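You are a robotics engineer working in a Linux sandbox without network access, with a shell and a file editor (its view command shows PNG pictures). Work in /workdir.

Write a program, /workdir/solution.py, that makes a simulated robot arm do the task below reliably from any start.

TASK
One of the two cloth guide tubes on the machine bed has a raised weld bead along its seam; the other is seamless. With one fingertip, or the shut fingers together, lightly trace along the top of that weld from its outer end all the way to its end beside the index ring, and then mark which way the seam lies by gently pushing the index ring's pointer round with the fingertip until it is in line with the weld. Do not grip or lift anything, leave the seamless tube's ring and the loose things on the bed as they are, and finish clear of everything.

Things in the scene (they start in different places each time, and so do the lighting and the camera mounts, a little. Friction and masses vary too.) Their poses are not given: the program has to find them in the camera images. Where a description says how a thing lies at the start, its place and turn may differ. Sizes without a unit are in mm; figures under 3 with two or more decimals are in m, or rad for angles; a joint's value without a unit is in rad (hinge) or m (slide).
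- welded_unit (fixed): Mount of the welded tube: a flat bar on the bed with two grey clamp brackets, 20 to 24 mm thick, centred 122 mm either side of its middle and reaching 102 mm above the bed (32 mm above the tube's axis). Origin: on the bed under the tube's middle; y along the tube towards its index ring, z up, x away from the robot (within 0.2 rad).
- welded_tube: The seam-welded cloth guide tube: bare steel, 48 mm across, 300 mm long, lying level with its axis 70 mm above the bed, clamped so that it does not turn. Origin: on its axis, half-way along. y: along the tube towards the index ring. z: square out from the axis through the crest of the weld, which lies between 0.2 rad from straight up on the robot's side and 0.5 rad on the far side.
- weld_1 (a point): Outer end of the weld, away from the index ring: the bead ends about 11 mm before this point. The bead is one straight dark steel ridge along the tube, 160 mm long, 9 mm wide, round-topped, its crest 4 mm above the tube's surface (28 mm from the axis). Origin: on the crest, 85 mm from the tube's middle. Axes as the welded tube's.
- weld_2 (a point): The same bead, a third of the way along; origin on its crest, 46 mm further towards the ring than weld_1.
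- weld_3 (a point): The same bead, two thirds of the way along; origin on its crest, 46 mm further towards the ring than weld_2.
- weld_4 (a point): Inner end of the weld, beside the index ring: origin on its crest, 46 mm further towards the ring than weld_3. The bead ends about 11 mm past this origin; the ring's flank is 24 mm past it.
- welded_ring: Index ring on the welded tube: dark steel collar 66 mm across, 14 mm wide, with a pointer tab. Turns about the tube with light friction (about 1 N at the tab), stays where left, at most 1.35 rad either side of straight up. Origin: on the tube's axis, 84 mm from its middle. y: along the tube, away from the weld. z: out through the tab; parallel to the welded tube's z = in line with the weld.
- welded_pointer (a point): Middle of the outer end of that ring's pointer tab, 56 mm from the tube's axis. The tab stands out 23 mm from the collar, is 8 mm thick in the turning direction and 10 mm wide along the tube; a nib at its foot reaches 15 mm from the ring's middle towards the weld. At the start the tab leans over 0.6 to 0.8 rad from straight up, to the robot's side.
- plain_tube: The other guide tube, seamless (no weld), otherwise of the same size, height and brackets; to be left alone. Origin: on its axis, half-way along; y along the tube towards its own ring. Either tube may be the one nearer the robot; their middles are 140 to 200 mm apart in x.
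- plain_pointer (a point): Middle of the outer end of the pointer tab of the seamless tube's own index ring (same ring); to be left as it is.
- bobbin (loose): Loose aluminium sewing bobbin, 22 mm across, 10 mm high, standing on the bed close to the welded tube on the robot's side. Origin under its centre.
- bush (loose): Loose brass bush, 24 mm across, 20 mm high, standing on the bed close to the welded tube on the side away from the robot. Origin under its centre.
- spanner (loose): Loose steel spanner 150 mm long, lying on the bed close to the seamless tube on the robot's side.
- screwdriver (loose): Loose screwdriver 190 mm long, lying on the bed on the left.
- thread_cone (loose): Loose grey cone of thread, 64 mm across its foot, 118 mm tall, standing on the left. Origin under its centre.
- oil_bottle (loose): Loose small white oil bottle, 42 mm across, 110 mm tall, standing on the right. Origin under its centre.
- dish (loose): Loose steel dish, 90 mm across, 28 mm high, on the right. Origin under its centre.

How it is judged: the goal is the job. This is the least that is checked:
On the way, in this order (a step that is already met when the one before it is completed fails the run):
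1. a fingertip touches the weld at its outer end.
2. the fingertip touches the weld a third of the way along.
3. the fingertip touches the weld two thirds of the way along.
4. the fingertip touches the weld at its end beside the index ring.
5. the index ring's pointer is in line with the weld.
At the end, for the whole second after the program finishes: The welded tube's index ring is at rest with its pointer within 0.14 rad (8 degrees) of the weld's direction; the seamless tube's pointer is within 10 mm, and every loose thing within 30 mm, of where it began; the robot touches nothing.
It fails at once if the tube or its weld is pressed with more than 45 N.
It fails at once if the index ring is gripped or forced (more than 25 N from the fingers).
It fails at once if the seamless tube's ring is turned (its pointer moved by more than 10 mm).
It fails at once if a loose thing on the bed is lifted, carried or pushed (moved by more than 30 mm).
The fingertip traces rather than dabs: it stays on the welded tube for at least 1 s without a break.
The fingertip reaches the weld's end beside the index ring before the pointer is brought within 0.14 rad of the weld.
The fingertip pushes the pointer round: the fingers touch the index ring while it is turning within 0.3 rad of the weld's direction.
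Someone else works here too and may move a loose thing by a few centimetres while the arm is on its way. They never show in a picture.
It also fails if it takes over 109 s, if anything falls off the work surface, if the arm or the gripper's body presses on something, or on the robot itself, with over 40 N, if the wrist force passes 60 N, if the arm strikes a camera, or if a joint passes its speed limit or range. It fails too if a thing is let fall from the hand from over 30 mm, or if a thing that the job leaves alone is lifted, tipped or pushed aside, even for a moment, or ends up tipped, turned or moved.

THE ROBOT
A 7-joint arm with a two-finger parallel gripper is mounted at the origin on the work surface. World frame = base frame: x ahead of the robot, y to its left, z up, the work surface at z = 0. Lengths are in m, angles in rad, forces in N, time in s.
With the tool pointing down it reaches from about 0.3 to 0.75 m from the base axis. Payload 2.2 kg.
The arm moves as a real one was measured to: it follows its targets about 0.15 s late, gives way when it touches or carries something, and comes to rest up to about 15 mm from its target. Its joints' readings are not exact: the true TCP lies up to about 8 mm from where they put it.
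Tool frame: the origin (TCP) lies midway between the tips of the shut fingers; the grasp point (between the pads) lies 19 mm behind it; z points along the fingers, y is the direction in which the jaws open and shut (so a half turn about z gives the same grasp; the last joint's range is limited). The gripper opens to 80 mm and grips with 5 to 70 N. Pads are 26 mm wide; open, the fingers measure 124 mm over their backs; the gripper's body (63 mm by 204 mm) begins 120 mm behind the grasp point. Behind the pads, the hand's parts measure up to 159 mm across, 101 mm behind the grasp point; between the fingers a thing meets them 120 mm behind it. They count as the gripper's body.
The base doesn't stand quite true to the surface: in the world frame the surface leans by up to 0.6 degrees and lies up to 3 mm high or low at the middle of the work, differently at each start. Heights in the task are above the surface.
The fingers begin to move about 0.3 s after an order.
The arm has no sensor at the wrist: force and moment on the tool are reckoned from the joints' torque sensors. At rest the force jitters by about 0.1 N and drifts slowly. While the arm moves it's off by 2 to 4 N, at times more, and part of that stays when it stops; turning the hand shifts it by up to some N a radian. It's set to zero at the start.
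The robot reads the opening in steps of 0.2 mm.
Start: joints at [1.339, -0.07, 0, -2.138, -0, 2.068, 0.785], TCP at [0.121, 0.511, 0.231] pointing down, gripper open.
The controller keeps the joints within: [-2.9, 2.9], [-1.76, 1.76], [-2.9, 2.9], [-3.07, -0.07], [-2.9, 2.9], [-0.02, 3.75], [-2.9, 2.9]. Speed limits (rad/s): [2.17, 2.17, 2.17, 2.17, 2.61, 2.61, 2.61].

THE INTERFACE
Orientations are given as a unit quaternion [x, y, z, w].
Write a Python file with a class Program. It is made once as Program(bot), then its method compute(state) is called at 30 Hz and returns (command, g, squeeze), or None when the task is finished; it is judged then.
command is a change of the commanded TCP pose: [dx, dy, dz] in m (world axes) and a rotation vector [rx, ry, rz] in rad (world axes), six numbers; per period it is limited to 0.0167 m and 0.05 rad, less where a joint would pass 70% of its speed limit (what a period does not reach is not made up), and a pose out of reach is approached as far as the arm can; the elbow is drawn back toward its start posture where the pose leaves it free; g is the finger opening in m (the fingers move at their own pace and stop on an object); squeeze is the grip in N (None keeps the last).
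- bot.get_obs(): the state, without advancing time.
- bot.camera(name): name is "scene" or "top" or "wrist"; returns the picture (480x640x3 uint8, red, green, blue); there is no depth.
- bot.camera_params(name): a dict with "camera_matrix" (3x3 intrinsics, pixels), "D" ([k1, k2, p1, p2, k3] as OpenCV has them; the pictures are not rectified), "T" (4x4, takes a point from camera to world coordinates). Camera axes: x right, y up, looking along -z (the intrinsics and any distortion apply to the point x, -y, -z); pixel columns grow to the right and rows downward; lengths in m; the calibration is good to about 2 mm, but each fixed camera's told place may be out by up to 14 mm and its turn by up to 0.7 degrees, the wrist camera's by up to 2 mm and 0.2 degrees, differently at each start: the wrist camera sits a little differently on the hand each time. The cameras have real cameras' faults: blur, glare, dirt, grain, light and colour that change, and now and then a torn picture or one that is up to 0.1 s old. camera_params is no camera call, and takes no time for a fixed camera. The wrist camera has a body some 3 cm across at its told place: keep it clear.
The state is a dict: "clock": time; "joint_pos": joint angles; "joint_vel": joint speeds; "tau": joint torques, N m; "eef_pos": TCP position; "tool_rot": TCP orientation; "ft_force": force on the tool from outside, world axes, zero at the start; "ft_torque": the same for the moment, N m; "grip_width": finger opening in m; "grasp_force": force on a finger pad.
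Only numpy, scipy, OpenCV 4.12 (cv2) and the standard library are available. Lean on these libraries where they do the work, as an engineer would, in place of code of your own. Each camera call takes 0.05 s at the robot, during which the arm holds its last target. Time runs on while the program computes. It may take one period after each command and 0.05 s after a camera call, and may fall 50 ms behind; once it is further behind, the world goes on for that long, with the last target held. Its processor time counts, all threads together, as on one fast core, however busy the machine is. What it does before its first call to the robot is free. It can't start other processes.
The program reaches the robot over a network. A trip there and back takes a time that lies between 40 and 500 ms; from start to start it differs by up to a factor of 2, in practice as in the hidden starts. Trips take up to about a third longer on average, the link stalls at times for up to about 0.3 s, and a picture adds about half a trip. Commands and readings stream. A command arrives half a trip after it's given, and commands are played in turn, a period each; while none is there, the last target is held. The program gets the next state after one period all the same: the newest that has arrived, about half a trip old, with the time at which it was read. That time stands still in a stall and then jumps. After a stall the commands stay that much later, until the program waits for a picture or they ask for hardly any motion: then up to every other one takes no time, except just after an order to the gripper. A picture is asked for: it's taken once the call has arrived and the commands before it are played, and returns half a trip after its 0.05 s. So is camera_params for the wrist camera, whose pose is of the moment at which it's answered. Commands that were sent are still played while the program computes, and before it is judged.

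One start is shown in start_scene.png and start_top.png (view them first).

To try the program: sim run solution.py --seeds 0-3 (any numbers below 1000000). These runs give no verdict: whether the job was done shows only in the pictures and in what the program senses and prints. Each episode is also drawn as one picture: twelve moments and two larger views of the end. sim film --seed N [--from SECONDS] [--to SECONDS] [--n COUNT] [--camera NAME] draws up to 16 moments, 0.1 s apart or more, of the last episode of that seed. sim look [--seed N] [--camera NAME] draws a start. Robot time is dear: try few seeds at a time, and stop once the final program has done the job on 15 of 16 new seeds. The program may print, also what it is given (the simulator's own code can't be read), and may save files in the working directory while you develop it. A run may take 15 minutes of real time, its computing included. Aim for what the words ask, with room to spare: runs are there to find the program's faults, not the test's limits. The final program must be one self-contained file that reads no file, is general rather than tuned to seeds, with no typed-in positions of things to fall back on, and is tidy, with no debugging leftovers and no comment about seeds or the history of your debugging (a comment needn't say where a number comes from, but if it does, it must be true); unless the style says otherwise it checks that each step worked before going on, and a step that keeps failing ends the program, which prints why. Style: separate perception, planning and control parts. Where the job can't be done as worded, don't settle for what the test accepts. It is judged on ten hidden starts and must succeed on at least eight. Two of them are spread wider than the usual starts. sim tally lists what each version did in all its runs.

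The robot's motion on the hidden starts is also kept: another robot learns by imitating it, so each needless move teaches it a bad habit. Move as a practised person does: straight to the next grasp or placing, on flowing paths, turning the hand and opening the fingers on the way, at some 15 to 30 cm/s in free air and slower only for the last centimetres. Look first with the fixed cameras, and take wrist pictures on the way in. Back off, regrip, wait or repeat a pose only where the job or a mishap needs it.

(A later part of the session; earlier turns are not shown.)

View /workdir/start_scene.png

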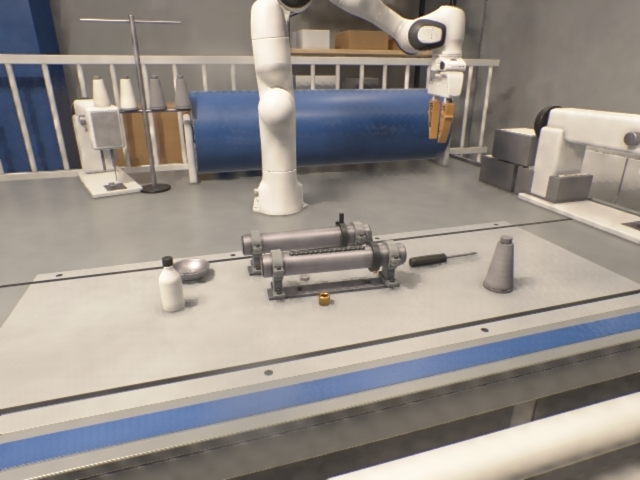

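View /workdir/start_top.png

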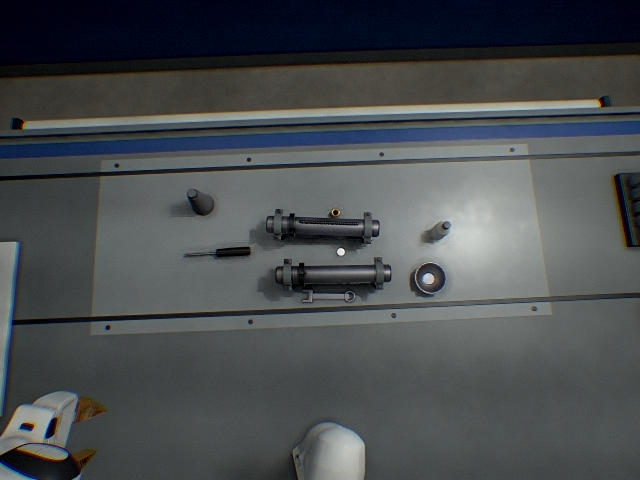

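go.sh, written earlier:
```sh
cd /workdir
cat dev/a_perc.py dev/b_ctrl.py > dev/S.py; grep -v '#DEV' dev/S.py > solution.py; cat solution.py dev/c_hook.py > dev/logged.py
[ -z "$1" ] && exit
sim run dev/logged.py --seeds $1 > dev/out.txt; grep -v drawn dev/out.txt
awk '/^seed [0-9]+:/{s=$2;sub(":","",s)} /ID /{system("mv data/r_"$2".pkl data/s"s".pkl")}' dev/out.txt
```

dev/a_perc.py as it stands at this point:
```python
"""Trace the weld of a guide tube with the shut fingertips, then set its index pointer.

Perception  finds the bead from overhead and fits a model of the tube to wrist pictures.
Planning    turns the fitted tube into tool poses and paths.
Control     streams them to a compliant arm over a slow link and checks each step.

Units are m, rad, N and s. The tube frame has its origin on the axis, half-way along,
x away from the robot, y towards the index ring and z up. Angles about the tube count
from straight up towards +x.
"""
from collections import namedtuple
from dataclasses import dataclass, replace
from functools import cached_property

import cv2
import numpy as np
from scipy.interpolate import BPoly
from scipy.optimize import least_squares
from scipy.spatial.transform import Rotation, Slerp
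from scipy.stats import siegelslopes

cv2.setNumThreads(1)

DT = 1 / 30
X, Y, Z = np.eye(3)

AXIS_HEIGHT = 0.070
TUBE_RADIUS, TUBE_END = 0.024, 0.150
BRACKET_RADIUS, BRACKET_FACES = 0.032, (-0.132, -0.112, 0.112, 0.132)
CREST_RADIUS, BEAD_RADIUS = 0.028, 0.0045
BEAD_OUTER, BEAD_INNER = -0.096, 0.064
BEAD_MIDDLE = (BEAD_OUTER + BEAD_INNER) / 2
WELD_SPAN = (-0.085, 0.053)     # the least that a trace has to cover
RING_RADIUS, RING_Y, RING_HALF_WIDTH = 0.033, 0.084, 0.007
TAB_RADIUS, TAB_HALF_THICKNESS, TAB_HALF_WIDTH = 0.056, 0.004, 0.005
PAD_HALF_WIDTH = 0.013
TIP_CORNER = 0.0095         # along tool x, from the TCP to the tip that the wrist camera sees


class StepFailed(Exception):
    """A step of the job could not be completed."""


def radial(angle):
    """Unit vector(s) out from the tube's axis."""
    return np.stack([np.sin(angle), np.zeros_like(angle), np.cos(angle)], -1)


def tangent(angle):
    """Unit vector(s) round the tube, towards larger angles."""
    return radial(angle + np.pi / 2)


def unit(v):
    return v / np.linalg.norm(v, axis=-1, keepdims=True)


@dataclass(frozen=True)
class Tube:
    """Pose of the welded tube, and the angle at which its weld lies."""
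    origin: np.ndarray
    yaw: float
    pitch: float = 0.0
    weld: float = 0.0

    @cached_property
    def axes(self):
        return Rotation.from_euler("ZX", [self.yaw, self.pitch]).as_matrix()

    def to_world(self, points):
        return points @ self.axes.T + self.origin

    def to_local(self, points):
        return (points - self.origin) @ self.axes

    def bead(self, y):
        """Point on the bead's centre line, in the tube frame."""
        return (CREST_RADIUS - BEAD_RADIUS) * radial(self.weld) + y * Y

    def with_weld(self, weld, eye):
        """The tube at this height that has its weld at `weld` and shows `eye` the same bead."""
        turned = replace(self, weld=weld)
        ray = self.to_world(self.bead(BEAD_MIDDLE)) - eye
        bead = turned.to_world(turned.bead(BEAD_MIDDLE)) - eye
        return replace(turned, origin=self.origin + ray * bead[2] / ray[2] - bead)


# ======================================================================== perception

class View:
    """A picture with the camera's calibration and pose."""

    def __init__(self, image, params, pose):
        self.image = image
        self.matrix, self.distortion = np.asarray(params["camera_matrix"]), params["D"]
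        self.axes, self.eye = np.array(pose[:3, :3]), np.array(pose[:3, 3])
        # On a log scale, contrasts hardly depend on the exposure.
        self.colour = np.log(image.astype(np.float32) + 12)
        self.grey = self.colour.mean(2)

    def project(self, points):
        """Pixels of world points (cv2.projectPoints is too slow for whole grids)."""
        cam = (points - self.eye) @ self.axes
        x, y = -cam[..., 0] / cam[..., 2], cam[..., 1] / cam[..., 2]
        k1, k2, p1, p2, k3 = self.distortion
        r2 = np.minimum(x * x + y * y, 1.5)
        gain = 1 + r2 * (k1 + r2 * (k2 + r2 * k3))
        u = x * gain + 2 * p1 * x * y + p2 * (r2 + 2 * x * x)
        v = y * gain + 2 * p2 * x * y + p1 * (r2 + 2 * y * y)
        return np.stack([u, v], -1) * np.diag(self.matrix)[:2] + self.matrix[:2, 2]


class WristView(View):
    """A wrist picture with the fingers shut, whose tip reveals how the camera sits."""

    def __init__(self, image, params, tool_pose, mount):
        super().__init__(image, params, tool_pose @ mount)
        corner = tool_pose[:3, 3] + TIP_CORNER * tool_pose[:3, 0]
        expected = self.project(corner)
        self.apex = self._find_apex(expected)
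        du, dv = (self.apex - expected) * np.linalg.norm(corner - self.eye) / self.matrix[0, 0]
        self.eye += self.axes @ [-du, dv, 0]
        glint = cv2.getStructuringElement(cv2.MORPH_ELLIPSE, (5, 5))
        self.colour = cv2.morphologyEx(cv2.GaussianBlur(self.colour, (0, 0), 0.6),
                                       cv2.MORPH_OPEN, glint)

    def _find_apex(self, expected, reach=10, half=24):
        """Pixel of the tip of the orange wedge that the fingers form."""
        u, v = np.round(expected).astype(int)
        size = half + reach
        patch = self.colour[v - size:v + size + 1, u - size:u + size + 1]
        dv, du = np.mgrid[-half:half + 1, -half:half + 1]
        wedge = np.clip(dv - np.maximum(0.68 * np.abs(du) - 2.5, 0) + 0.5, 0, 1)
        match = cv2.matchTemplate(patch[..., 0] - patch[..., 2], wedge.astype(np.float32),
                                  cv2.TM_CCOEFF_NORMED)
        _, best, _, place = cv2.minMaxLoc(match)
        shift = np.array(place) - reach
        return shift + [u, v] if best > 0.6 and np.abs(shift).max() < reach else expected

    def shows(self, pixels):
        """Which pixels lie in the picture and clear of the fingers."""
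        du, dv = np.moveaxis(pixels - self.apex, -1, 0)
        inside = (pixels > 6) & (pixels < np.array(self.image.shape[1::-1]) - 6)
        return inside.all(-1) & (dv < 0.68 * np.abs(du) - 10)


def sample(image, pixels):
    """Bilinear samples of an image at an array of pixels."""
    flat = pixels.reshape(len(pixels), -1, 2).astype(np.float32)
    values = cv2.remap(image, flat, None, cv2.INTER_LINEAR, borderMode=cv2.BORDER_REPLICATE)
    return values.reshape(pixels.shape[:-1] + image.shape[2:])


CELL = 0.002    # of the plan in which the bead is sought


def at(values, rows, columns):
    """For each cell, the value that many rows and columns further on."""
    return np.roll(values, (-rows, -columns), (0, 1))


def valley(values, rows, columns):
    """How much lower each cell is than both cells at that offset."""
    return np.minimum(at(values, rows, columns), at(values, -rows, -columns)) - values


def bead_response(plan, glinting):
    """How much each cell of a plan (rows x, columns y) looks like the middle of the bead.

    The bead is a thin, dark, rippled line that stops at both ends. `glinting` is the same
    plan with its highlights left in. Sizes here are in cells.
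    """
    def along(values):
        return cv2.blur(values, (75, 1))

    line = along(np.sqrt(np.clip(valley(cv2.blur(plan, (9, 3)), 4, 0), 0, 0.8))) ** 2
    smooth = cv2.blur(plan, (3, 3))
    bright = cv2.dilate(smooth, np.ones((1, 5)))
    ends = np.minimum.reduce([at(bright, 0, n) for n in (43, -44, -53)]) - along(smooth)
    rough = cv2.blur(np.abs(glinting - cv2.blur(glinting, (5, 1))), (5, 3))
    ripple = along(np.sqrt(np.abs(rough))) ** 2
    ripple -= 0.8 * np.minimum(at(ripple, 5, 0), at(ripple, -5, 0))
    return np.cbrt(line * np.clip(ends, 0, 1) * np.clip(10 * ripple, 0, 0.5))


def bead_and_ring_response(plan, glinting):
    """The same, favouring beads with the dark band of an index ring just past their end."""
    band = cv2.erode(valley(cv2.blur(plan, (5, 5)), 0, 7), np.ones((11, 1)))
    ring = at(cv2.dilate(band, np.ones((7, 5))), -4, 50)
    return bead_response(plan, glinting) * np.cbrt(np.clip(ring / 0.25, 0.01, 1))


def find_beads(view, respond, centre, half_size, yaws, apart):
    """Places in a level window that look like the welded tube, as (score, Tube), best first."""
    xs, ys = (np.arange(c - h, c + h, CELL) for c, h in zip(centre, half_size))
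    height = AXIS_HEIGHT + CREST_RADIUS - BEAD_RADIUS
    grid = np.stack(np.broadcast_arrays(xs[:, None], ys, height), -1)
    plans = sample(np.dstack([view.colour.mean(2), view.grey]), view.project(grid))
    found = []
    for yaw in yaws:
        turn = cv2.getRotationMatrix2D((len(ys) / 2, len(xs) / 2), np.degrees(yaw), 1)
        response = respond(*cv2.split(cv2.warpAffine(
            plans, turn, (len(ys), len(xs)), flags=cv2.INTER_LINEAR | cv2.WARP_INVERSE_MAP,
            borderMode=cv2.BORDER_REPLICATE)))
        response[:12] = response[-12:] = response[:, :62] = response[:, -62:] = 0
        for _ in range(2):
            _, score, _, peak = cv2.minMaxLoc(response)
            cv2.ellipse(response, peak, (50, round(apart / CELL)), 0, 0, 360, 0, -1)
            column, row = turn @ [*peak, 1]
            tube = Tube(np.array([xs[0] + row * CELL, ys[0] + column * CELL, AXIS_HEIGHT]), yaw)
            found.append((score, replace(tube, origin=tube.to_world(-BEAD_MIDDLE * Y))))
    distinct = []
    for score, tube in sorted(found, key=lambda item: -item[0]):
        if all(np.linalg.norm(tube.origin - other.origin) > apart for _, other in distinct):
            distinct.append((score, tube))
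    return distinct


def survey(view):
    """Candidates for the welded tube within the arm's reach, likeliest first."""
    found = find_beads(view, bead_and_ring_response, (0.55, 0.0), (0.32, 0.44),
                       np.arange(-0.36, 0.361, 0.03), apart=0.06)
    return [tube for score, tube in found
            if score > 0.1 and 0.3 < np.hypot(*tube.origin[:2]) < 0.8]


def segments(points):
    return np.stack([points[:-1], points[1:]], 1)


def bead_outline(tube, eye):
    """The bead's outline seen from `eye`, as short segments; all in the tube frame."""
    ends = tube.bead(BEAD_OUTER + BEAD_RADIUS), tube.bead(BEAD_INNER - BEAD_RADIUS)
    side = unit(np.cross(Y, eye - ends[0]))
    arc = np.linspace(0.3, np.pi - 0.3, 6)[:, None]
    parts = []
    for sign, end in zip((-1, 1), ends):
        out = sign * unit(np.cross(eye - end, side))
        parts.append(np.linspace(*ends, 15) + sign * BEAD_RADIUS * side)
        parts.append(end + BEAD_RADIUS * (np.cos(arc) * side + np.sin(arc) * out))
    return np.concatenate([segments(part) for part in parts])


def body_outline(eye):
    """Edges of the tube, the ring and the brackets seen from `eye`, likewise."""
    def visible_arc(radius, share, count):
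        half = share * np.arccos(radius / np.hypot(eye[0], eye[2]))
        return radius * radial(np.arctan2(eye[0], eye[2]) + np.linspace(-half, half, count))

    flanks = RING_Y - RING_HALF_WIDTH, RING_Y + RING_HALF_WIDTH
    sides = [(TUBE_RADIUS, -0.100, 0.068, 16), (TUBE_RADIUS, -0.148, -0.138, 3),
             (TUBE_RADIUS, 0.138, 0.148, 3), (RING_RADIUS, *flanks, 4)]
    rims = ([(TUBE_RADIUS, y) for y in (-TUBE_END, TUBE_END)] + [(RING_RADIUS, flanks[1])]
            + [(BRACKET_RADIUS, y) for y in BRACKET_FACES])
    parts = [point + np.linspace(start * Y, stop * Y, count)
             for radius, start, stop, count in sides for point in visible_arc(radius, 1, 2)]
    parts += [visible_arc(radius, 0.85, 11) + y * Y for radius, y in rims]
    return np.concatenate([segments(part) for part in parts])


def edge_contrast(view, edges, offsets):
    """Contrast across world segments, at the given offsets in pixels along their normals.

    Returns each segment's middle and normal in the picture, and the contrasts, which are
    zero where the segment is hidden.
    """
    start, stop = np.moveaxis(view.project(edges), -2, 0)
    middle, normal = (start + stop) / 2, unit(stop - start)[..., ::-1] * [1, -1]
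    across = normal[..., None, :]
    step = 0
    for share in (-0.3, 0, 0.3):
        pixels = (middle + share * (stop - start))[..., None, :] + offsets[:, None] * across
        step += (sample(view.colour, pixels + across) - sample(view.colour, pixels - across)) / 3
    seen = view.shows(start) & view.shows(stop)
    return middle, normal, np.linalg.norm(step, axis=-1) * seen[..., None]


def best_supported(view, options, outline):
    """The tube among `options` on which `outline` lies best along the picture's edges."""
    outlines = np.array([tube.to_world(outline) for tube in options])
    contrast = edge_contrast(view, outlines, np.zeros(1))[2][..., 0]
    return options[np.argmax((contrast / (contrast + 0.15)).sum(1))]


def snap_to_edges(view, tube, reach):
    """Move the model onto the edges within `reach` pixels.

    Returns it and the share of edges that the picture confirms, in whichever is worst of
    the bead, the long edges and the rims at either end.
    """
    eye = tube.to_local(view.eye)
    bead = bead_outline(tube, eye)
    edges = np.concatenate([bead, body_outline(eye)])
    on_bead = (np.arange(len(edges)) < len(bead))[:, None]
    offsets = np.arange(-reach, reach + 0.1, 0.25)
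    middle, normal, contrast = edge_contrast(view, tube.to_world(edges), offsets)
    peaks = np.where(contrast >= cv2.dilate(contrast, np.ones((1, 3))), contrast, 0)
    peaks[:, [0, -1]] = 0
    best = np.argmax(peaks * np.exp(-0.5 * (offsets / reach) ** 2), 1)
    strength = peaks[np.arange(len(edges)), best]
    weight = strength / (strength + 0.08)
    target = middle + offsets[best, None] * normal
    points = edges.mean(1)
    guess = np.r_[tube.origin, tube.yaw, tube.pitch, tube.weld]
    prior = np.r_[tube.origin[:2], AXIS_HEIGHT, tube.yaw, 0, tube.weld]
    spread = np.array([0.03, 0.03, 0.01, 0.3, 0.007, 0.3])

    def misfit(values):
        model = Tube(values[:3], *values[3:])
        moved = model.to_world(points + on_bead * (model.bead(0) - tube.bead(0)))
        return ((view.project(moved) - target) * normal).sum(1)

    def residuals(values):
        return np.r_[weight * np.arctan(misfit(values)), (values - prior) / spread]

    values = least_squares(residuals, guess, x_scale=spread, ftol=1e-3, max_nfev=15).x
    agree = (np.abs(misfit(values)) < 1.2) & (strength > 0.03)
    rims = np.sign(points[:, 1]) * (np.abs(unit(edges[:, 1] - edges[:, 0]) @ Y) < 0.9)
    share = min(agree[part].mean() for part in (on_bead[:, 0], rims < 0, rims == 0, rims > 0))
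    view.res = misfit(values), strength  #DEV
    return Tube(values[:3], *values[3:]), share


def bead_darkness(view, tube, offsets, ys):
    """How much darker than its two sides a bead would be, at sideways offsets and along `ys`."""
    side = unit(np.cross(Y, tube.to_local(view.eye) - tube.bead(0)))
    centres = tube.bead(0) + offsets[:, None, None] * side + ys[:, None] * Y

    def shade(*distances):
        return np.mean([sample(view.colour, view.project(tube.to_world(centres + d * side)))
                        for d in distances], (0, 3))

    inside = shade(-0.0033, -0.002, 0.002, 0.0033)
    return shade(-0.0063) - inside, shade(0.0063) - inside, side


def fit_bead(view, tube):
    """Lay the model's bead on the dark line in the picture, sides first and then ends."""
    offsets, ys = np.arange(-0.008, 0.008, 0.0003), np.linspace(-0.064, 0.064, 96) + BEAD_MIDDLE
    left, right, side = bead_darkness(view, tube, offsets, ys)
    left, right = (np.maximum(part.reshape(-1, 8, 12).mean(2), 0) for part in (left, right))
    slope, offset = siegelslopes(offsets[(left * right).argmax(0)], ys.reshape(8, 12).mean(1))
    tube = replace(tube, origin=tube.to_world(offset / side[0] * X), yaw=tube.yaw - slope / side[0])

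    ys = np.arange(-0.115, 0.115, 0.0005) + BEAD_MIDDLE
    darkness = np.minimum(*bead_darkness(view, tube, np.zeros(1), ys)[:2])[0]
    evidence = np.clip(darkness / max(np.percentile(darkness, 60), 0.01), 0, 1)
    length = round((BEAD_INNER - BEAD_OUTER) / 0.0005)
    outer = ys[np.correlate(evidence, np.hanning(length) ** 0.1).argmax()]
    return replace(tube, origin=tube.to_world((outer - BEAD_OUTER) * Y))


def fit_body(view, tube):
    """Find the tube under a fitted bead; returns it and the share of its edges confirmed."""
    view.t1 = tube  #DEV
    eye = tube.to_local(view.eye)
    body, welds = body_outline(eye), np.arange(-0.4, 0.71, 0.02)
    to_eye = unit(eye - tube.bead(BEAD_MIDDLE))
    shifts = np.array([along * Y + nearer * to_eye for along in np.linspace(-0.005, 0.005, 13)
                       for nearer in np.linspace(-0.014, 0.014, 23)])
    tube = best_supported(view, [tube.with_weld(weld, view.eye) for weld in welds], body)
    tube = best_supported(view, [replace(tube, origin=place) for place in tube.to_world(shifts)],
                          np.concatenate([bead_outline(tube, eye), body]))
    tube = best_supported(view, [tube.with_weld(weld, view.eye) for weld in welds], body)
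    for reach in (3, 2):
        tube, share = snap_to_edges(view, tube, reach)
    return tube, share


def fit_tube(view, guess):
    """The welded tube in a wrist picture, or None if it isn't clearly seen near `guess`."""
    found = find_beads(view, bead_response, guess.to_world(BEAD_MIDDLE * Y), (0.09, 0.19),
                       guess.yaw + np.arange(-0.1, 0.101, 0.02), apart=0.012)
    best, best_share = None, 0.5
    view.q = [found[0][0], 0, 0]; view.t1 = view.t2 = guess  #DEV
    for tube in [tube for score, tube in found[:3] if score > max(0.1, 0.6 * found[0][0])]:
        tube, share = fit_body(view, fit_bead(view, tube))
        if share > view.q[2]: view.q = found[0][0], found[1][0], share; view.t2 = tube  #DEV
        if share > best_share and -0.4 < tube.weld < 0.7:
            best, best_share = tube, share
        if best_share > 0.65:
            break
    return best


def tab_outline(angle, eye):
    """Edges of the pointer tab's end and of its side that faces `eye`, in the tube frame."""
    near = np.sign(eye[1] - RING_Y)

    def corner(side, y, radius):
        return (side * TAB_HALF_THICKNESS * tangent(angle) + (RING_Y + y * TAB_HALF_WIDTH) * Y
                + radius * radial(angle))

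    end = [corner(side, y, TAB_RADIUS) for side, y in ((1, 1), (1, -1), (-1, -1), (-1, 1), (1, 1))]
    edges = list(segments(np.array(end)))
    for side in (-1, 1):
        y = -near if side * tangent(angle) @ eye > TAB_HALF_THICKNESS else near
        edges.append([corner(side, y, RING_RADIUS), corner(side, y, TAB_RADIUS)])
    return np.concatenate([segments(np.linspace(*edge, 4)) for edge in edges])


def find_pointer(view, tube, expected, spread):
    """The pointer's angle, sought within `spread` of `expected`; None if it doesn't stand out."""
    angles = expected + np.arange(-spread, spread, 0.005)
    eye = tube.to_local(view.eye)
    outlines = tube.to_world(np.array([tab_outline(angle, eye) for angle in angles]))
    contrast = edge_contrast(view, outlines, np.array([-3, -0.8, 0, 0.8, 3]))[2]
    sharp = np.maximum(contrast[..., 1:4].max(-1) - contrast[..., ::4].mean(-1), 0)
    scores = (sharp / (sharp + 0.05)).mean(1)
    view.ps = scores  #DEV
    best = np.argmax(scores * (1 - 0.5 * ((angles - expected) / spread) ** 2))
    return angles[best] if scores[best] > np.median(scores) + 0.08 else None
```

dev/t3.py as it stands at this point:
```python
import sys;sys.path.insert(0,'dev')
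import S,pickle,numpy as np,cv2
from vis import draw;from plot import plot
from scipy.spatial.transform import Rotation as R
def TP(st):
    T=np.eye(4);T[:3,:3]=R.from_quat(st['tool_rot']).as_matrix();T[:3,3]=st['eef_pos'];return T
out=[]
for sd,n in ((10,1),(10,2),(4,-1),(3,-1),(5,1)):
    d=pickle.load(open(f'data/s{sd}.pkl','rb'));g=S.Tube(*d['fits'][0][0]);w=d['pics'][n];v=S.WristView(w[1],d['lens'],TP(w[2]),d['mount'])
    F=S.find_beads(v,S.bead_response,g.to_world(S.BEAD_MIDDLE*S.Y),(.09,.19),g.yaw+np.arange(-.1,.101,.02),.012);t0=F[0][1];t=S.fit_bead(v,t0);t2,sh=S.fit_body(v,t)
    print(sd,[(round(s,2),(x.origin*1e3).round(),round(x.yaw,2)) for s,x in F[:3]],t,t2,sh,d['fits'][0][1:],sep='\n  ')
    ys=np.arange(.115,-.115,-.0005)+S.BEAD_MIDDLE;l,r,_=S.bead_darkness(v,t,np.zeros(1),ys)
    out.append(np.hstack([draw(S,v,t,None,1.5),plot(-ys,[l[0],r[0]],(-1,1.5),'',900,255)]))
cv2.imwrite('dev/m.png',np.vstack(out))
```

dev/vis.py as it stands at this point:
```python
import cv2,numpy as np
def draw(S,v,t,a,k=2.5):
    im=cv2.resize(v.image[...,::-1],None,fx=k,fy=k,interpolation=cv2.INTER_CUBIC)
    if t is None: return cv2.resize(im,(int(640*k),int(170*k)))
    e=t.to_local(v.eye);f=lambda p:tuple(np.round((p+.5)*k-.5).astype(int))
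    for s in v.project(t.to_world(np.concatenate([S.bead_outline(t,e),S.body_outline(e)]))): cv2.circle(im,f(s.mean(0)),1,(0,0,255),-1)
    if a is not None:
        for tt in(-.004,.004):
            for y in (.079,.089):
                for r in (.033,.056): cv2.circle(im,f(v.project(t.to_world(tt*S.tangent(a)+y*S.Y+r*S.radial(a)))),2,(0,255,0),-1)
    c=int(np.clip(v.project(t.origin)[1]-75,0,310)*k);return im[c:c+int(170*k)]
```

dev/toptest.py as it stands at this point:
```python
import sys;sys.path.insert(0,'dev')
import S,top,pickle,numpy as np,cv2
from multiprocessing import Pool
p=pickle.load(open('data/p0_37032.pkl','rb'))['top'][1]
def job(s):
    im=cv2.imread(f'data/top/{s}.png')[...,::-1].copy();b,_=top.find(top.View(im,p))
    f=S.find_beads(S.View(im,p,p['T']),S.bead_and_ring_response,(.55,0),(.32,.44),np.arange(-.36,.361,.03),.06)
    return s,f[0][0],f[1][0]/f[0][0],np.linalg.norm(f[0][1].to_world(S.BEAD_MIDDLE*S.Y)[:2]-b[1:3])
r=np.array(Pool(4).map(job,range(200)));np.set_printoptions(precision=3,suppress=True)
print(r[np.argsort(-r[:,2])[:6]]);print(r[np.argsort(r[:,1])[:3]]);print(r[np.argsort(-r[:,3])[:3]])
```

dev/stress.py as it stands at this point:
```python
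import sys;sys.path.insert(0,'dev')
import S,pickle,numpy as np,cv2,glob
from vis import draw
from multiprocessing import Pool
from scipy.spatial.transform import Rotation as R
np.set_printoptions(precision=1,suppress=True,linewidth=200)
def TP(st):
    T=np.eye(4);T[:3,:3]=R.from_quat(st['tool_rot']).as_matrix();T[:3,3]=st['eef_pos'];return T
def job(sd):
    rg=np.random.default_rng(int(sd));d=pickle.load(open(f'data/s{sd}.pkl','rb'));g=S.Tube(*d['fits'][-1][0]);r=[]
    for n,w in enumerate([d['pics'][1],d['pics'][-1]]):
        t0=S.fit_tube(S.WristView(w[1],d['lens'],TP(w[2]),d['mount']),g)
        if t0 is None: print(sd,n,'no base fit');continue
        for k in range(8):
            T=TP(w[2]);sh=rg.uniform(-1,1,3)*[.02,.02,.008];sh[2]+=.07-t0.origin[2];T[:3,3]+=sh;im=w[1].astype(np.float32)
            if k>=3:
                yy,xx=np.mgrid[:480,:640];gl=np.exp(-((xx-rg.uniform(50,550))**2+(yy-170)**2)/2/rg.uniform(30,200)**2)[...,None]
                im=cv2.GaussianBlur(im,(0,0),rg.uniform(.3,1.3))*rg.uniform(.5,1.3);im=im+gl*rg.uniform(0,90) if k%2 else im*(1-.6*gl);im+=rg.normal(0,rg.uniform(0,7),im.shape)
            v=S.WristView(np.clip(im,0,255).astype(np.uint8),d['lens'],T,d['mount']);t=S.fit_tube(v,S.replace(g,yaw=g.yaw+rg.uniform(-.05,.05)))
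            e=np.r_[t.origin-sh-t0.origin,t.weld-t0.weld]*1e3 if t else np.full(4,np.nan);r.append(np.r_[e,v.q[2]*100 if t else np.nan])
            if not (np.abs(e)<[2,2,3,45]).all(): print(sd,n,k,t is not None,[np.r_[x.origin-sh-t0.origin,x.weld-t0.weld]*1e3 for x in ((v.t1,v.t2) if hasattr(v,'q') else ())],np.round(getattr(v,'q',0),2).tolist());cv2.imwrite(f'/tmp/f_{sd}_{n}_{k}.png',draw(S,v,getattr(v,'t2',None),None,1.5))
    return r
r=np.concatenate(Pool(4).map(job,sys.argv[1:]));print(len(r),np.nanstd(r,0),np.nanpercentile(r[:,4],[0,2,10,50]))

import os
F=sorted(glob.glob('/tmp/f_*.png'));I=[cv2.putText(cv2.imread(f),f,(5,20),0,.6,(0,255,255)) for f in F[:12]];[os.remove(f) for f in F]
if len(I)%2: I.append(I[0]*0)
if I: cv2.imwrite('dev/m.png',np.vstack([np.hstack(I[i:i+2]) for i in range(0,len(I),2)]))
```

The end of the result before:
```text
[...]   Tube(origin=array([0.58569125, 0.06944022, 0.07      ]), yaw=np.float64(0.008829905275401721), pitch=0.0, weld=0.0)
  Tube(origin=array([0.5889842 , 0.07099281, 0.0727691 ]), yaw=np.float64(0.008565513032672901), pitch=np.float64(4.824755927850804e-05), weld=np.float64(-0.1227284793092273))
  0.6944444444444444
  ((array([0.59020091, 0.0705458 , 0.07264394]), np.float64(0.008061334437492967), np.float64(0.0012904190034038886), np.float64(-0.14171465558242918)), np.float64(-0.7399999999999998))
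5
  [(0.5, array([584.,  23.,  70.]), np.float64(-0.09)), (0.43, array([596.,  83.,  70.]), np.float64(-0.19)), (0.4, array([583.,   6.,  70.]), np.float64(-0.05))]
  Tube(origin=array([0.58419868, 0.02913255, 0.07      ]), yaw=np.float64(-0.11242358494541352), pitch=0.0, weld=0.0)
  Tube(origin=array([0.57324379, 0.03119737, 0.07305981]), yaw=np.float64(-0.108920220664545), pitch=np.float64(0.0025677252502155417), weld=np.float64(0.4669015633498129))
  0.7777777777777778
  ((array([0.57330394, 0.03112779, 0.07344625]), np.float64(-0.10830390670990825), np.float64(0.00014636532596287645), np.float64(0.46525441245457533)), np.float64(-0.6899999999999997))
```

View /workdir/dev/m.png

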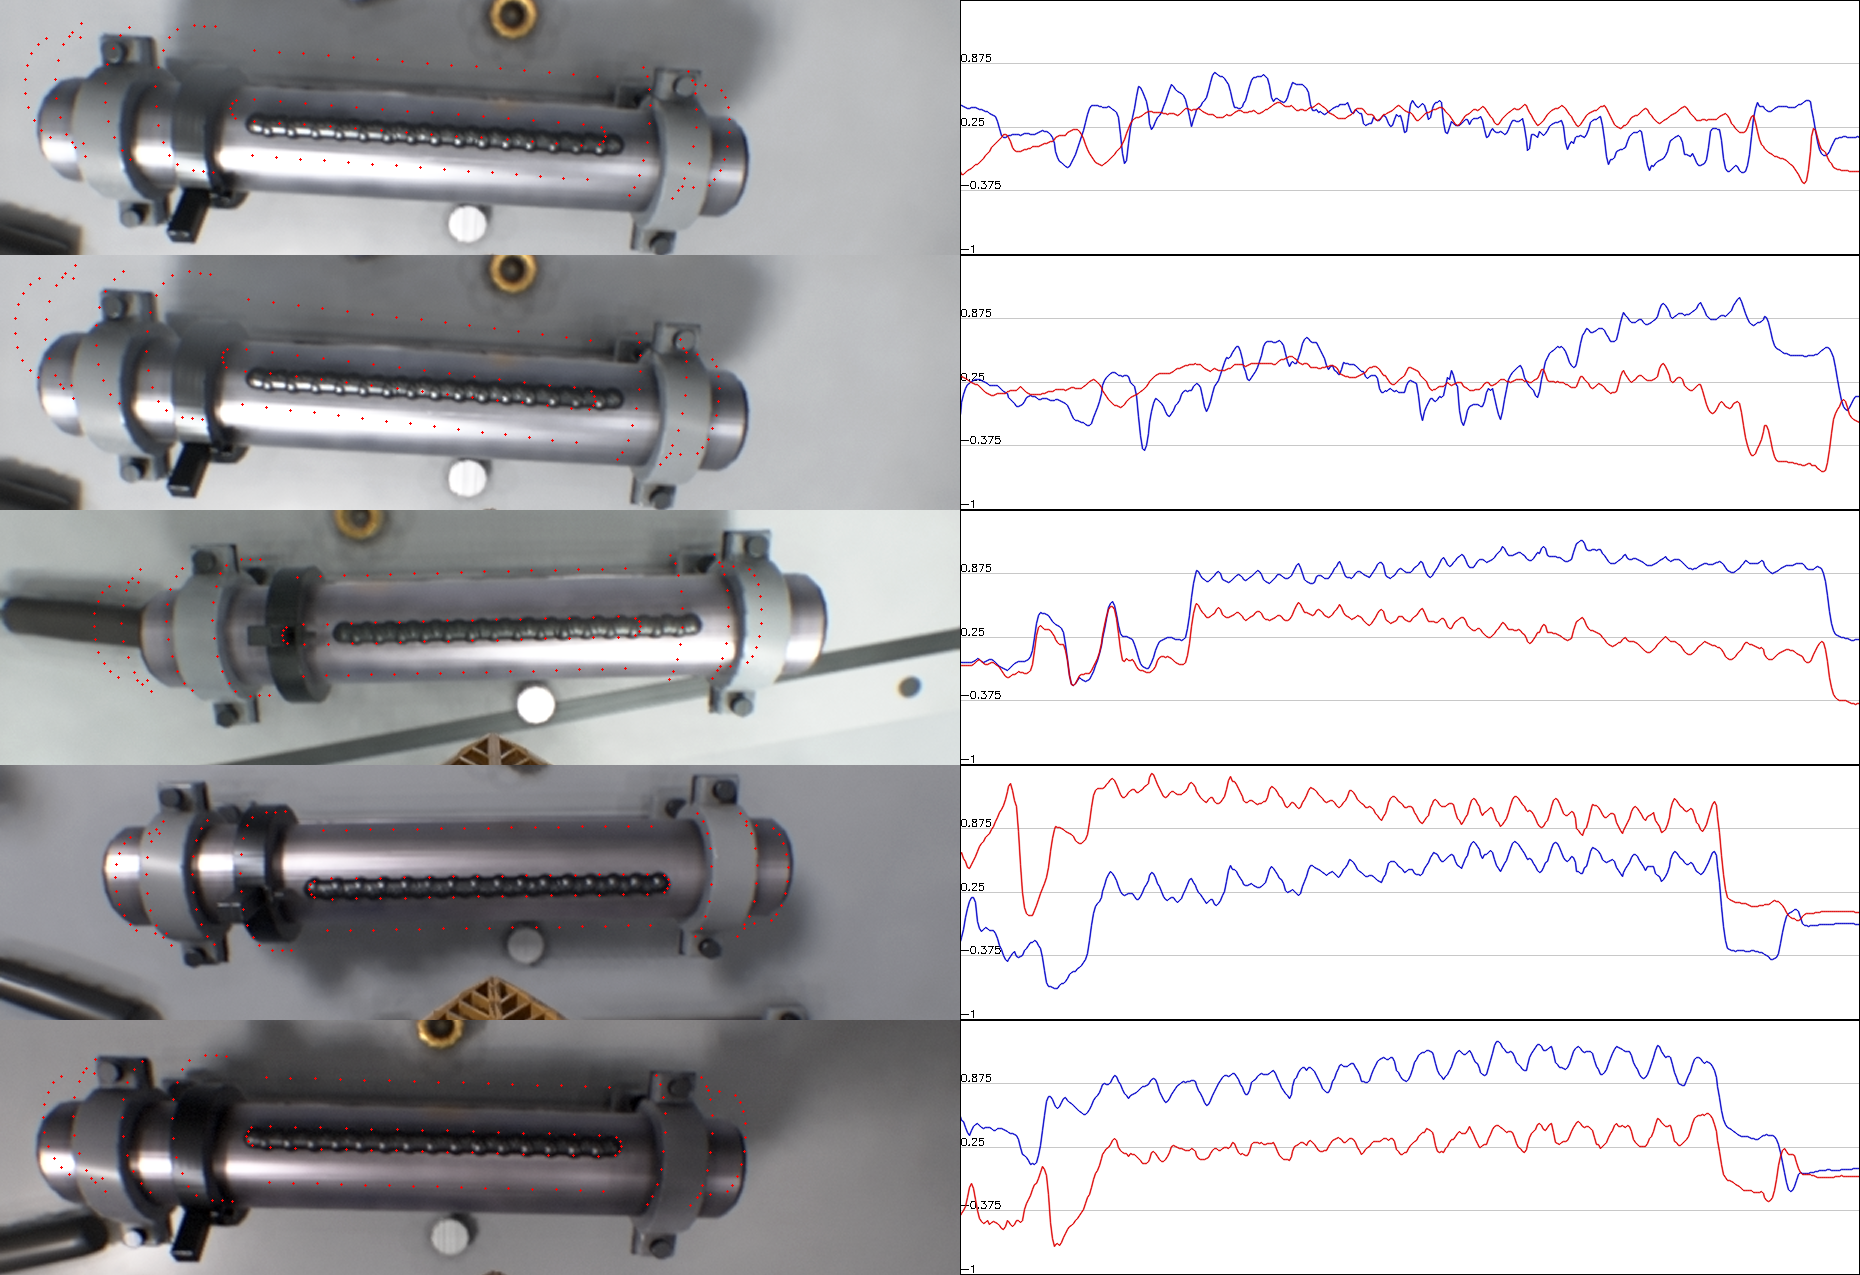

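```bash
cd /workdir; python3 - <<'E'
def rep(a,b):
    global s
    assert s.count(a)==1,a
    s=s.replace(a,b)
def cut(a,b,new=''):
    global s
    i=s.index(a);j=s.index(b,i);s=s[:i]+new+s[j:]
s=open('dev/a_perc.py').read()
cut("\n    def with_weld","\n\n# =====")
cut("def bead_response","def find_beads",'''def steadily(values):
    """Mean over a bead's length that a few large values can't dominate."""
    return cv2.blur(np.sqrt(np.maximum(values, 0)), (75, 1)) ** 2


def ripple_response(plan):
    """How much each cell of a plan (rows x, columns y) is the middle of a rippled line.

    A bare tube looks the same all along, a bead doesn't. Sizes here are in cells.
    """
    ripple = steadily(cv2.blur(np.abs(plan - cv2.blur(plan, (5, 1))), (5, 3)))
    return 10 * (ripple - 0.5 * (at(ripple, 5, 0) + at(ripple, -5, 0)))


def overhead_response(plan):
    """From afar the ripple is faint, but the bead is a dark line that stops at the dark ring."""
    line = steadily(np.minimum(valley(cv2.blur(plan, (9, 3)), 4, 0), 0.8))
    smooth = cv2.blur(plan, (3, 3))
    bright = cv2.dilate(smooth, np.ones((1, 5)))
    ends = np.minimum.reduce([at(bright, 0, n) for n in (43, -44, -53)]) - cv2.blur(smooth, (75, 1))
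    band = cv2.erode(valley(cv2.blur(plan, (5, 5)), 0, 7), np.ones((11, 1)))
    ring = at(cv2.dilate(band, np.ones((7, 5))), -4, 50)
    return np.cbrt(line * np.clip(ends, 0, 1) * np.clip(4 * ring, 0, 1)
                   * np.clip(ripple_response(plan), 0, 0.5))


''')
rep("    plans = sample(np.dstack([view.colour.mean(2), view.grey]), view.project(grid))","    plan = sample(view.grey, view.project(grid))")
rep("respond(*cv2.split(cv2.warpAffine(\n            plans,","respond(cv2.warpAffine(\n            plan,");rep("BORDER_REPLICATE)))\n        resp","BORDER_REPLICATE))\n        resp")
rep("        glint = cv2","        self.grey = cv2.GaussianBlur(self.grey, (0, 0), 1.0)\n        glint = cv2")
cut("def best_supported","def snap_to_edges")
rep("    return np.concatenate([segments(part) for part in parts])\n\n\ndef body","    return [segments(part) for part in parts]\n\n\ndef body")
rep("    return np.concatenate([segments(part) for part in parts])","    return [segments(part) for part in parts]")
rep("as short segments;","as runs of short segments;")
rep("    bead = bead_outline(tube, eye)\n    edges = np.concatenate([bead, body_outline(eye)])","    bead = np.concatenate(bead_outline(tube, eye))\n    edges = np.concatenate([bead, *body_outline(eye)])")
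cut("    rims = np.sign","    view.res")
rep("*values[3:]), share","*values[3:]), agree.mean()")
cut('    """Move the model onto the edges',"    eye = tube",'    """Move the model onto edges within `reach` pixels; returns it and the share that agree."""\n')
cut("def bead_darkness","def tab_outline",'''def straighten(view, tube):
    """Turn the tube about its bead until it runs along the streaks in the picture."""
    pivot = tube.bead(BEAD_MIDDLE)
    patch = pivot + np.linspace(-0.03, 0.03, 100)[:, None, None] * X + np.linspace(-Y, Y, 90) * 0.07
    turned = [replace(tube, yaw=yaw) for yaw in tube.yaw + np.arange(-0.06, 0.06, 0.003)]
    options = [replace(t, origin=t.origin + (tube.axes - t.axes) @ pivot) for t in turned]
    return max(options, key=lambda option: np.var(
        np.diff(sample(view.grey, view.project(option.to_world(patch))).mean(1))))


def edge_maps(view, count=8):
    """For each of `count` directions of the normal, from 0 to 1 where there is a crisp edge."""
    du, dv = (cv2.Sobel(view.colour, -1, *order, scale=0.25) for order in ((1, 0), (0, 1)))
    uu, uv, vv = (cv2.transform(a * b, np.ones((1, 3))) for a, b in ((du, du), (du, dv), (dv, dv)))
    maps = []
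    for angle in np.arange(count) * np.pi / count:
        c, s = float(np.cos(angle)), float(np.sin(angle))
        contrast = np.sqrt(np.abs(c * c * uu + 2 * c * s * uv + s * s * vv))
        rows, columns = round(3 * s), round(3 * c)
        around = (at(contrast, rows, columns) + at(contrast, -rows, -columns)) / 2
        crisp = np.maximum(contrast - around, 0)
        maps.append(cv2.GaussianBlur(crisp / (crisp + 0.08), (0, 0), 1.0))
    return maps


def match_outline(view, tube):
    """Search jointly across, along and in depth for where bead and body best meet the edges."""
    maps, eye = edge_maps(view), tube.to_local(view.eye)
    to_eye = unit(eye - tube.bead(BEAD_MIDDLE))
    side = unit(np.cross(Y, to_eye))
    grid = np.mgrid[-0.02:0.014:0.0007, -0.02:0.02:0.0008, -0.016:0.016:0.0015]
    shifts = np.tensordot(grid, [side, Y, to_eye], (0, 0)).astype(np.float32)
    reach = 64

    def support(run):
        ends = view.project(tube.to_world(run))
        du, dv = (ends[:, 1] - ends[:, 0]).T
        facing = np.round(np.arctan2(-du, dv) / np.pi * len(maps)).astype(int) % len(maps)
        by_shift = sum(cv2.getRectSubPix(maps[k], (2 * reach + 1,) * 2, tuple(pixel))
                       for k, pixel in zip(facing, ends.mean(1)))
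        probe = view.project(tube.to_world(run.mean((0, 1)) + np.eye(4, 3) * 0.001))
        return sample(by_shift, shifts @ np.float32((probe[:3] - probe[3]) / 0.001) + reach)

    bead = sum(map(support, bead_outline(tube, eye))) * (np.abs(grid[0]) < 0.0045)
    body = sum(map(support, body_outline(eye)))
    j, k = np.unravel_index(np.argmax(bead.max(0) + body.max(0)), bead.shape[1:])
    bead_shift, shift = (shifts[part[:, j, k].argmax(), j, k] for part in (bead, body))
    off_axis = (tube.bead(0) + bead_shift - shift) @ side / (CREST_RADIUS - BEAD_RADIUS)
    weld = np.arctan2(to_eye[0], to_eye[2]) + np.arcsin(np.clip(off_axis, -1, 1))
    return replace(tube, origin=tube.to_world(shift), weld=weld)


def fit_tube(view, guess):
    """The welded tube in a wrist picture, or None if it isn't clearly seen near `guess`."""
    ripple, tube = find_beads(view, ripple_response, guess.to_world(BEAD_MIDDLE * Y), (0.09, 0.19),
                              guess.yaw + np.arange(-0.1, 0.101, 0.02))[0]
    view.q = ripple, 0, 0; view.t1 = view.t2 = tube  #DEV
    if ripple < 0.05:
        return None
    tube = match_outline(view, straighten(view, tube))
    for reach in (2.5, 2):
        tube, share = snap_to_edges(view, tube, reach)
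    view.q = ripple, 0, share; view.t2 = tube  #DEV
    return tube if share > 0.55 and -0.4 < tube.weld < 0.7 else None


''')
rep("yaws, apart):","yaws):");rep("round(apart / CELL)","20");rep("> apart for","> 0.06 for");rep(", apart=0.06)",")");rep("view, bead_and_ring_response,","view, overhead_response,")
open('dev/a_perc.py','w').write(s)
E
sed -i 's/np.concatenate(\[S.bead_outline(t,e),S.body_outline(e)\])/np.concatenate(S.bead_outline(t,e)+S.body_outline(e))/' dev/vis.py
sed -i 's/bead_and_ring_response/overhead_response/; s/,.03),.06)/,.03))/' dev/toptest.py
sed -i "s/g=S.Tube(\*d\['fits'\]\[-1\]\[0\])/g=S.Tube(*d['fits'][0][0])/; s/v.q\[2\]\*100 if t else np.nan\]/v.q[2]*100,v.q[0]*100,t0.to_local(v.t1.origin-sh)[1]*1e3]/; s/np.nanpercentile(r\[:,4\],\[0,2,10,50\])/np.nanpercentile(r[:,4:],[0,2,10,50,100],axis=0).T/" dev/stress.py
cat > dev/t3.py <<'E'
import sys;sys.path.insert(0,'dev')
import S,pickle,numpy as np,cv2,time
from scipy.spatial.transform import Rotation as R
def TP(st):
    T=np.eye(4);T[:3,:3]=R.from_quat(st['tool_rot']).as_matrix();T[:3,3]=st['eef_pos'];return T
for sd in sys.argv[1:]:
  d=pickle.load(open(f'data/s{sd}.pkl','rb'))
  for w,f in zip([p for p in d['pics'] if p[0]=='wrist'],d['fits']):
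    t0=time.time();v=S.WristView(w[1],d['lens'],TP(w[2]),d['mount']);t=S.fit_tube(v,S.Tube(*f[0]));print(sd,f[0][0].round(3),t and (t.origin.round(4),round(t.weld,3)),np.round(v.q,2),v.apex,round(time.time()-t0,2))
E
bash dev/go.sh; export OMP_NUM_THREADS=1; python3 dev/t3.py 10; python3 dev/toptest.py; python3 dev/stress.py 0 1 2 3 4 5 6 7 8 9 10 11
```

```text
10 [0.556 0.034 0.07 ] (array([0.5506, 0.0402, 0.0746]), np.float64(0.431)) [0.78 0.   0.81] [326 272] 0.19
10 [0.556 0.034 0.07 ] (array([0.5505, 0.0401, 0.0747]), np.float64(0.432)) [0.79 0.   0.8 ] [326 272] 0.14
10 [0.556 0.034 0.07 ] (array([0.5505, 0.0401, 0.0748]), np.float64(0.431)) [0.79 0.   0.81] [326 272] 0.16
10 [ 0.717 -0.014  0.07 ] None [0.34 0.   0.39] [327 273] 0.17
10 [ 0.717 -0.014  0.07 ] None [0.34 0.   0.32] [326 272] 0.18
10 [ 0.717 -0.014  0.07 ] None [0.34 0.   0.36] [326 272] 0.17
10 [ 0.761 -0.21   0.07 ] None [0.35 0.   0.16] [327 273] 0.17
10 [ 0.761 -0.21   0.07 ] None [0.36 0.   0.16] [327 273] 0.19
10 [ 0.761 -0.21   0.07 ] None [0.37 0.   0.15] [327 273] 0.17
10 [0.61  0.025 0.07 ] None [0.35 0.   0.2 ] [327 272] 0.15
10 [0.61  0.025 0.07 ] None [0.35 0.   0.22] [327 273] 0.15
10 [0.61  0.025 0.07 ] None [0.35 0.   0.2 ] [327 273] 0.16
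10 [ 0.763 -0.15   0.07 ] None [0.52 0.   0.22] [327 273] 0.16
10 [ 0.763 -0.15   0.07 ] None [0.51 0.   0.23] [327 273] 0.16
10 [ 0.763 -0.15   0.07 ] None [0.51 0.   0.24] [327 273] 0.18
10 [ 0.737 -0.008  0.07 ] None [0.19 0.   0.34] [327 272] 0.11
10 [ 0.737 -0.008  0.07 ] None [0.2  0.   0.38] [327 273] 0.1
10 [ 0.737 -0.008  0.07 ] None [0.19 0.   0.41] [327 272] 0.11
[[  2.      0.645   0.783   0.   ]
 [  9.      0.55    0.771   0.   ]
 [127.      0.247   0.767   0.008]
 [131.      0.537   0.722   0.008]
 [160.      0.695   0.673   0.   ]
 [ 35.      0.491   0.671   0.   ]]
[[168.      0.116   0.534   0.   ]
 [116.      0.227   0.408   0.004]
 [125.      0.234   0.599   0.004]]
[[191.      0.38    0.322   0.01 ]
 [ 39.      0.255   0.408   0.01 ]
 [ 53.      0.582   0.626   0.01 ]]
2 0 no base fit
2 1 7 False [array([  14.2,   49.4,   -4. , -218.7]), array([ 7.2, 37.2,  0.9,  8.7])] [0.42, 0.0, 0.53]
4 0 0 True [array([   1.6,    4.7,   -7.6, -148.6]), array([ 4. , 19.4,  0.7, -1.7])] [0.52, 0.0, 0.83]
4 0 3 False [array([  -7.7,  -51.7,   -7.7, -148.6]), array([ -7.1, -34.2,   2. ,  -2.6])] [0.24, 0.0, 0.41]
4 0 4 True [array([   1.6,   -6.6,    5.7, -148.6]), array([  5.8,  12.2,  13.1, -78.7])] [0.4, 0.0, 0.64]
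4 1 5 True [array([   4.5,   -6.2,    7.9, -148.4]), array([  7.3,   9.5,  19.9, -91. ])] [0.47, 0.0, 0.59]
10 0 3 True [array([  12.2,   22.2,   -5.2, -431.1]), array([  1.9,   1.8,   6.4, -24.5])] [0.65, 0.0, 0.59]
10 1 no base fit
1 0 0 True [array([ -6.9,  20.9,   5.7, 192.1]), array([-2. ,  4.7, -6.8, 26. ])] [0.59, 0.0, 0.61]
1 0 1 True [array([ -8.9,  24.3,  -5.2, 192.1]), array([-1.9,  4.9, -6.2, 22.5])] [0.61, 0.0, 0.64]
1 0 2 True [array([-10.3,  23.3,  -4.1, 192.1]), array([-2. ,  4.7, -6.7, 23.3])] [0.58, 0.0, 0.62]
1 0 3 True [array([-11.4,  51.8,   3.1, 192.1]), array([ -2.4,  32.4,  14.8, -35.8])] [0.4, 0.0, 0.55]
1 0 4 True [array([ -8.1,  23. ,  -3.9, 192.1]), array([-1.4,  5.7, -6.8, 14.7])] [0.5, 0.0, 0.67]
1 0 5 True [array([ -6.1,  17.1,   6.5, 192.1]), array([ 1.1, -2.4,  4.6, -7.1])] [0.55, 0.0, 0.71]
1 0 6 True [array([ -8.5,  22.3,   2.1, 192.1]), array([-2. ,  5. , -7. , 19.2])] [0.36, 0.0, 0.7]
1 0 7 True [array([  1.1, -39.7,   4. , 192.1]), array([  5.9, -25.3,  11.8, -20.6])] [0.23, 0.0, 0.59]
1 1 3 False [array([-15.1,  57.2,   4.3, 218. ]), array([-5.4, 38.3,  2.2,  0.7])] [0.36, 0.0, 0.5]
1 1 5 True [array([ -1. , -27.5,   2.8, 218. ]), array([  4.1,  -5.5,  13.4, -49.8])] [0.36, 0.0, 0.59]
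1 1 7 True [array([ -1.8, -29.2,  -1.3, 218. ]), array([  3. , -19.5,  -0.3,   3.2])] [0.47, 0.0, 0.57]
6 0 no base fit
6 1 no base fit
8 0 0 True [array([   1.2,   17.9,    2.9, -116.4]), array([ 1.3, -2.9,  5.4, -8.4])] [0.68, 0.0, 0.85]
8 0 1 True [array([   4.4,  -29.9,    1. , -116.4]), array([  3. , -22.5,   4.3,  -9.8])] [0.73, 0.0, 0.61]
8 0 2 True [array([   2.3,  -15.2,    4.1, -116.4]), array([  1.4,  -2.9,   5.5, -10.8])] [0.75, 0.0, 0.82]
8 0 3 True [array([   2.5,  -31.8,   -5. , -116.4]), array([  3.1, -22.4,   4.3, -19. ])] [0.46, 0.0, 0.62]
8 0 4 True [array([   5.2,  -30.1,    4.6, -116.4]), array([  3. , -22.4,   4.3, -13.1])] [0.64, 0.0, 0.58]
8 0 5 True [array([   1.8,  -14.8,   -4.9, -116.4]), array([  1.4,  -2.9,   5.7, -10.4])] [0.52, 0.0, 0.81]
8 0 6 True [array([   1. ,   22.8,    5.8, -116.4]), array([-1.1,  2.9, -5.1, 21.7])] [0.67, 0.0, 0.66]
8 0 7 True [array([  -1.8,   27. ,   -6.3, -116.4]), array([ -0.1,  16.7,   5.5, -17.1])] [0.81, 0.0, 0.61]
8 1 0 True [array([  -0.2,   27.7,    3.7, -107.6]), array([ -3.3,   8.6, -11.7,  36.4])] [0.79, 0.0, 0.57]
8 1 2 False [array([   3.8,  -23. ,    7. , -107.6]), array([-1. , -5.1, -7.6,  9.8])] [0.8, 0.0, 0.55]
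8 1 3 True [array([   1.9,  -29.4,   -4.6, -107.6]), array([  1.8, -19.4,  -0.9,  -8.9])] [0.43, 0.0, 0.59]
8 1 5 True [array([   2.9,  -26.6,    1.8, -107.6]), array([  1.1, -19.9,  -0.6,   2.8])] [0.67, 0.0, 0.59]
8 1 6 True [array([  -1.2,   26.8,    4.9, -107.6]), array([ -3.4,   7.7, -10.3,  28.4])] [0.62, 0.0, 0.59]
8 1 7 True [array([   0.2,   27.1,    6.2, -107.6]), array([-1.8, 19.6, -0.3, -1.2])] [0.69, 0.0, 0.55]
7 0 1 True [array([  6.5,   7.1,   7.9, -91.4]), array([ 2.5, 19.6,  0.4,  4.5])] [0.49, 0.0, 0.85]
7 0 3 False [array([ 16. ,  81.9,  -0.1, -91.4]), array([  9.2,  70.8,  -7.1, -40.6])] [0.21, 0.0, 0.39]
7 0 4 False [array([  3.2,  -9.2,  -1.4, -91.4]), array([ 0. , -0. , -0. , -3.7])] [0.37, 0.0, 0.53]
7 0 5 False [array([ 13.6,  73.8,  -5.5, -91.4]), array([ 8.1, 57.5,  2.5, -6.1])] [0.3, 0.0, 0.52]
7 1 no base fit
9 0 0 True [array([   0.8,    9.5,   -1.7, -116.9]), array([  4.4,  -7.7,  13.5, -37. ])] [0.61, 0.0, 0.73]
9 0 1 True [array([  -0.4,   12. ,   -5.8, -116.9]), array([  3.6,  -6.5,  11. , -32.6])] [0.49, 0.0, 0.68]
9 0 2 True [array([   1.2,   11.6,    0.2, -116.9]), array([  4.5,  -7.7,  13.7, -37.4])] [0.65, 0.0, 0.75]
9 0 3 True [array([  -0.7,   13.8,   -7.7, -116.9]), array([  2.9,  -5.5,   8.7, -27.8])] [0.42, 0.0, 0.63]
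9 0 4 True [array([   4.2,    7.3,    7.4, -116.9]), array([  6. ,  -9.5,  12.5, -47.4])] [0.41, 0.0, 0.78]
9 0 5 False [array([  -2.9,   25.1,   -6.7, -116.9]), array([  1.2,  15.7,   8.1, -39.3])] [0.39, 0.0, 0.51]
9 0 6 True [array([  -1.4,   12.8,   -6.5, -116.9]), array([  3.5,  -6.3,  10.3, -35.2])] [0.61, 0.0, 0.71]
9 0 7 False [array([  -2.5,   23.9,   -2.7, -116.9]), array([  1.4,  15.7,   8.4, -41.8])] [0.44, 0.0, 0.53]
9 1 0 True [array([ -1.1,  18. ,   5.5, -90.6]), array([  1.5,  -2.6,   6.5, -10.4])] [0.67, 0.0, 0.8]
9 1 1 True [array([ -1.8,  17.1,  -0.8, -90.6]), array([  1.5,  -2.6,   6.6, -10.3])] [0.66, 0.0, 0.81]
9 1 2 True [array([ -0.7,  13.8,  -3.7, -90.6]), array([  1.5,  -2.6,   6.5, -10.1])] [0.53, 0.0, 0.8]
9 1 3 True [array([ -1. ,  14.7,  -5.9, -90.6]), array([  1.7,  -2.8,   7.2, -13.3])] [0.54, 0.0, 0.77]
9 1 4 True [array([ -1. ,  14.7,  -2.6, -90.6]), array([  1.8,  -2.1,   6.4, -28. ])] [0.3, 0.0, 0.78]
9 1 5 True [array([ -0.7,  18.8,   3.1, -90.6]), array([  1.5,  -1.6,   6.1, -18.3])] [0.27, 0.0, 0.81]
9 1 7 True [array([ -1. ,  19.2,  -0.1, -90.6]), array([  1. ,  -1.1,   4.1, -11.5])] [0.43, 0.0, 0.74]
5 1 1 True [array([  10.7,   23.6,   -0.6, -464.6]), array([-1.4,  4.5, -8. , 40.7])] [0.97, 0.0, 0.59]
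5 1 4 True [array([  10.4,   22.9,   -3.9, -464.6]), array([-1.1,  3.6, -6.5, 30.2])] [0.92, 0.0, 0.63]
11 0 0 True [array([   5.3,    7.8,   -1.6, -205.2]), array([ 4.2, 19.1,  1.3,  3.4])] [0.54, 0.0, 0.83]
11 0 2 True [array([   5.5,   10.6,    2.1, -205.2]), array([ 4.2, 19.1,  1.3,  3.1])] [0.6, 0.0, 0.81]
11 0 3 True [array([  10.3,   29.2,    5.8, -205.2]), array([ 4.4, 19.1,  1.3, -2.8])] [0.4, 0.0, 0.8]
11 1 0 True [array([  -2.2,  -26.4,    2. , -194.7]), array([  1.7,  -6.4,  11.6, -50.1])] [0.55, 0.0, 0.62]
11 1 1 True [array([  -5.3,  -28.6,   -1.1, -194.7]), array([ -2.9, -12.9,   0. ,   0.8])] [0.53, 0.0, 0.58]
11 1 2 True [array([  -0.2,  -23.5,    6.2, -194.7]), array([-2.7, -4.8, -7.6, 16.5])] [0.57, 0.0, 0.62]
11 1 3 True [array([  -6.1,  -29.8,   -7.5, -194.7]), array([ -5.1, -19.1,  -1.4,   6.1])] [0.51, 0.0, 0.61]
11 1 4 True [array([  -1.2,  -25.6,    6.6, -194.7]), array([  1.3,  -5.1,   9.2, -42.6])] [0.46, 0.0, 0.58]
11 1 5 False [array([  -4.1,  -28.2,   -3.6, -194.7]), array([ -2.9, -12.9,  -0. ,  -1.5])] [0.4, 0.0, 0.55]
11 1 6 True [array([  -3.1,  -26.8,    1.7, -194.7]), array([  1.6,  -6.3,  11.6, -49.9])] [0.46, 0.0, 0.56]
11 1 7 False [array([  -4.5,  -29.5,   -5.7, -194.7]), array([ -2.8, -12.8,   0.1,  -2.3])] [0.37, 0.0, 0.55]
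Traceback (most recent call last):
  File "/workdir/dev/stress.py", line 23, in <module>
    r=np.concatenate(Pool(4).map(job,sys.argv[1:]));print(len(r),np.nanstd(r,0),np.nanpercentile(r[:,4:],[0,2,10,50,100],axis=0).T)
ValueError: all the input arrays must have same number of dimensions, but the array at index 0 has 2 dimension(s) and the array at index 6 has 1 dimension(s)
```

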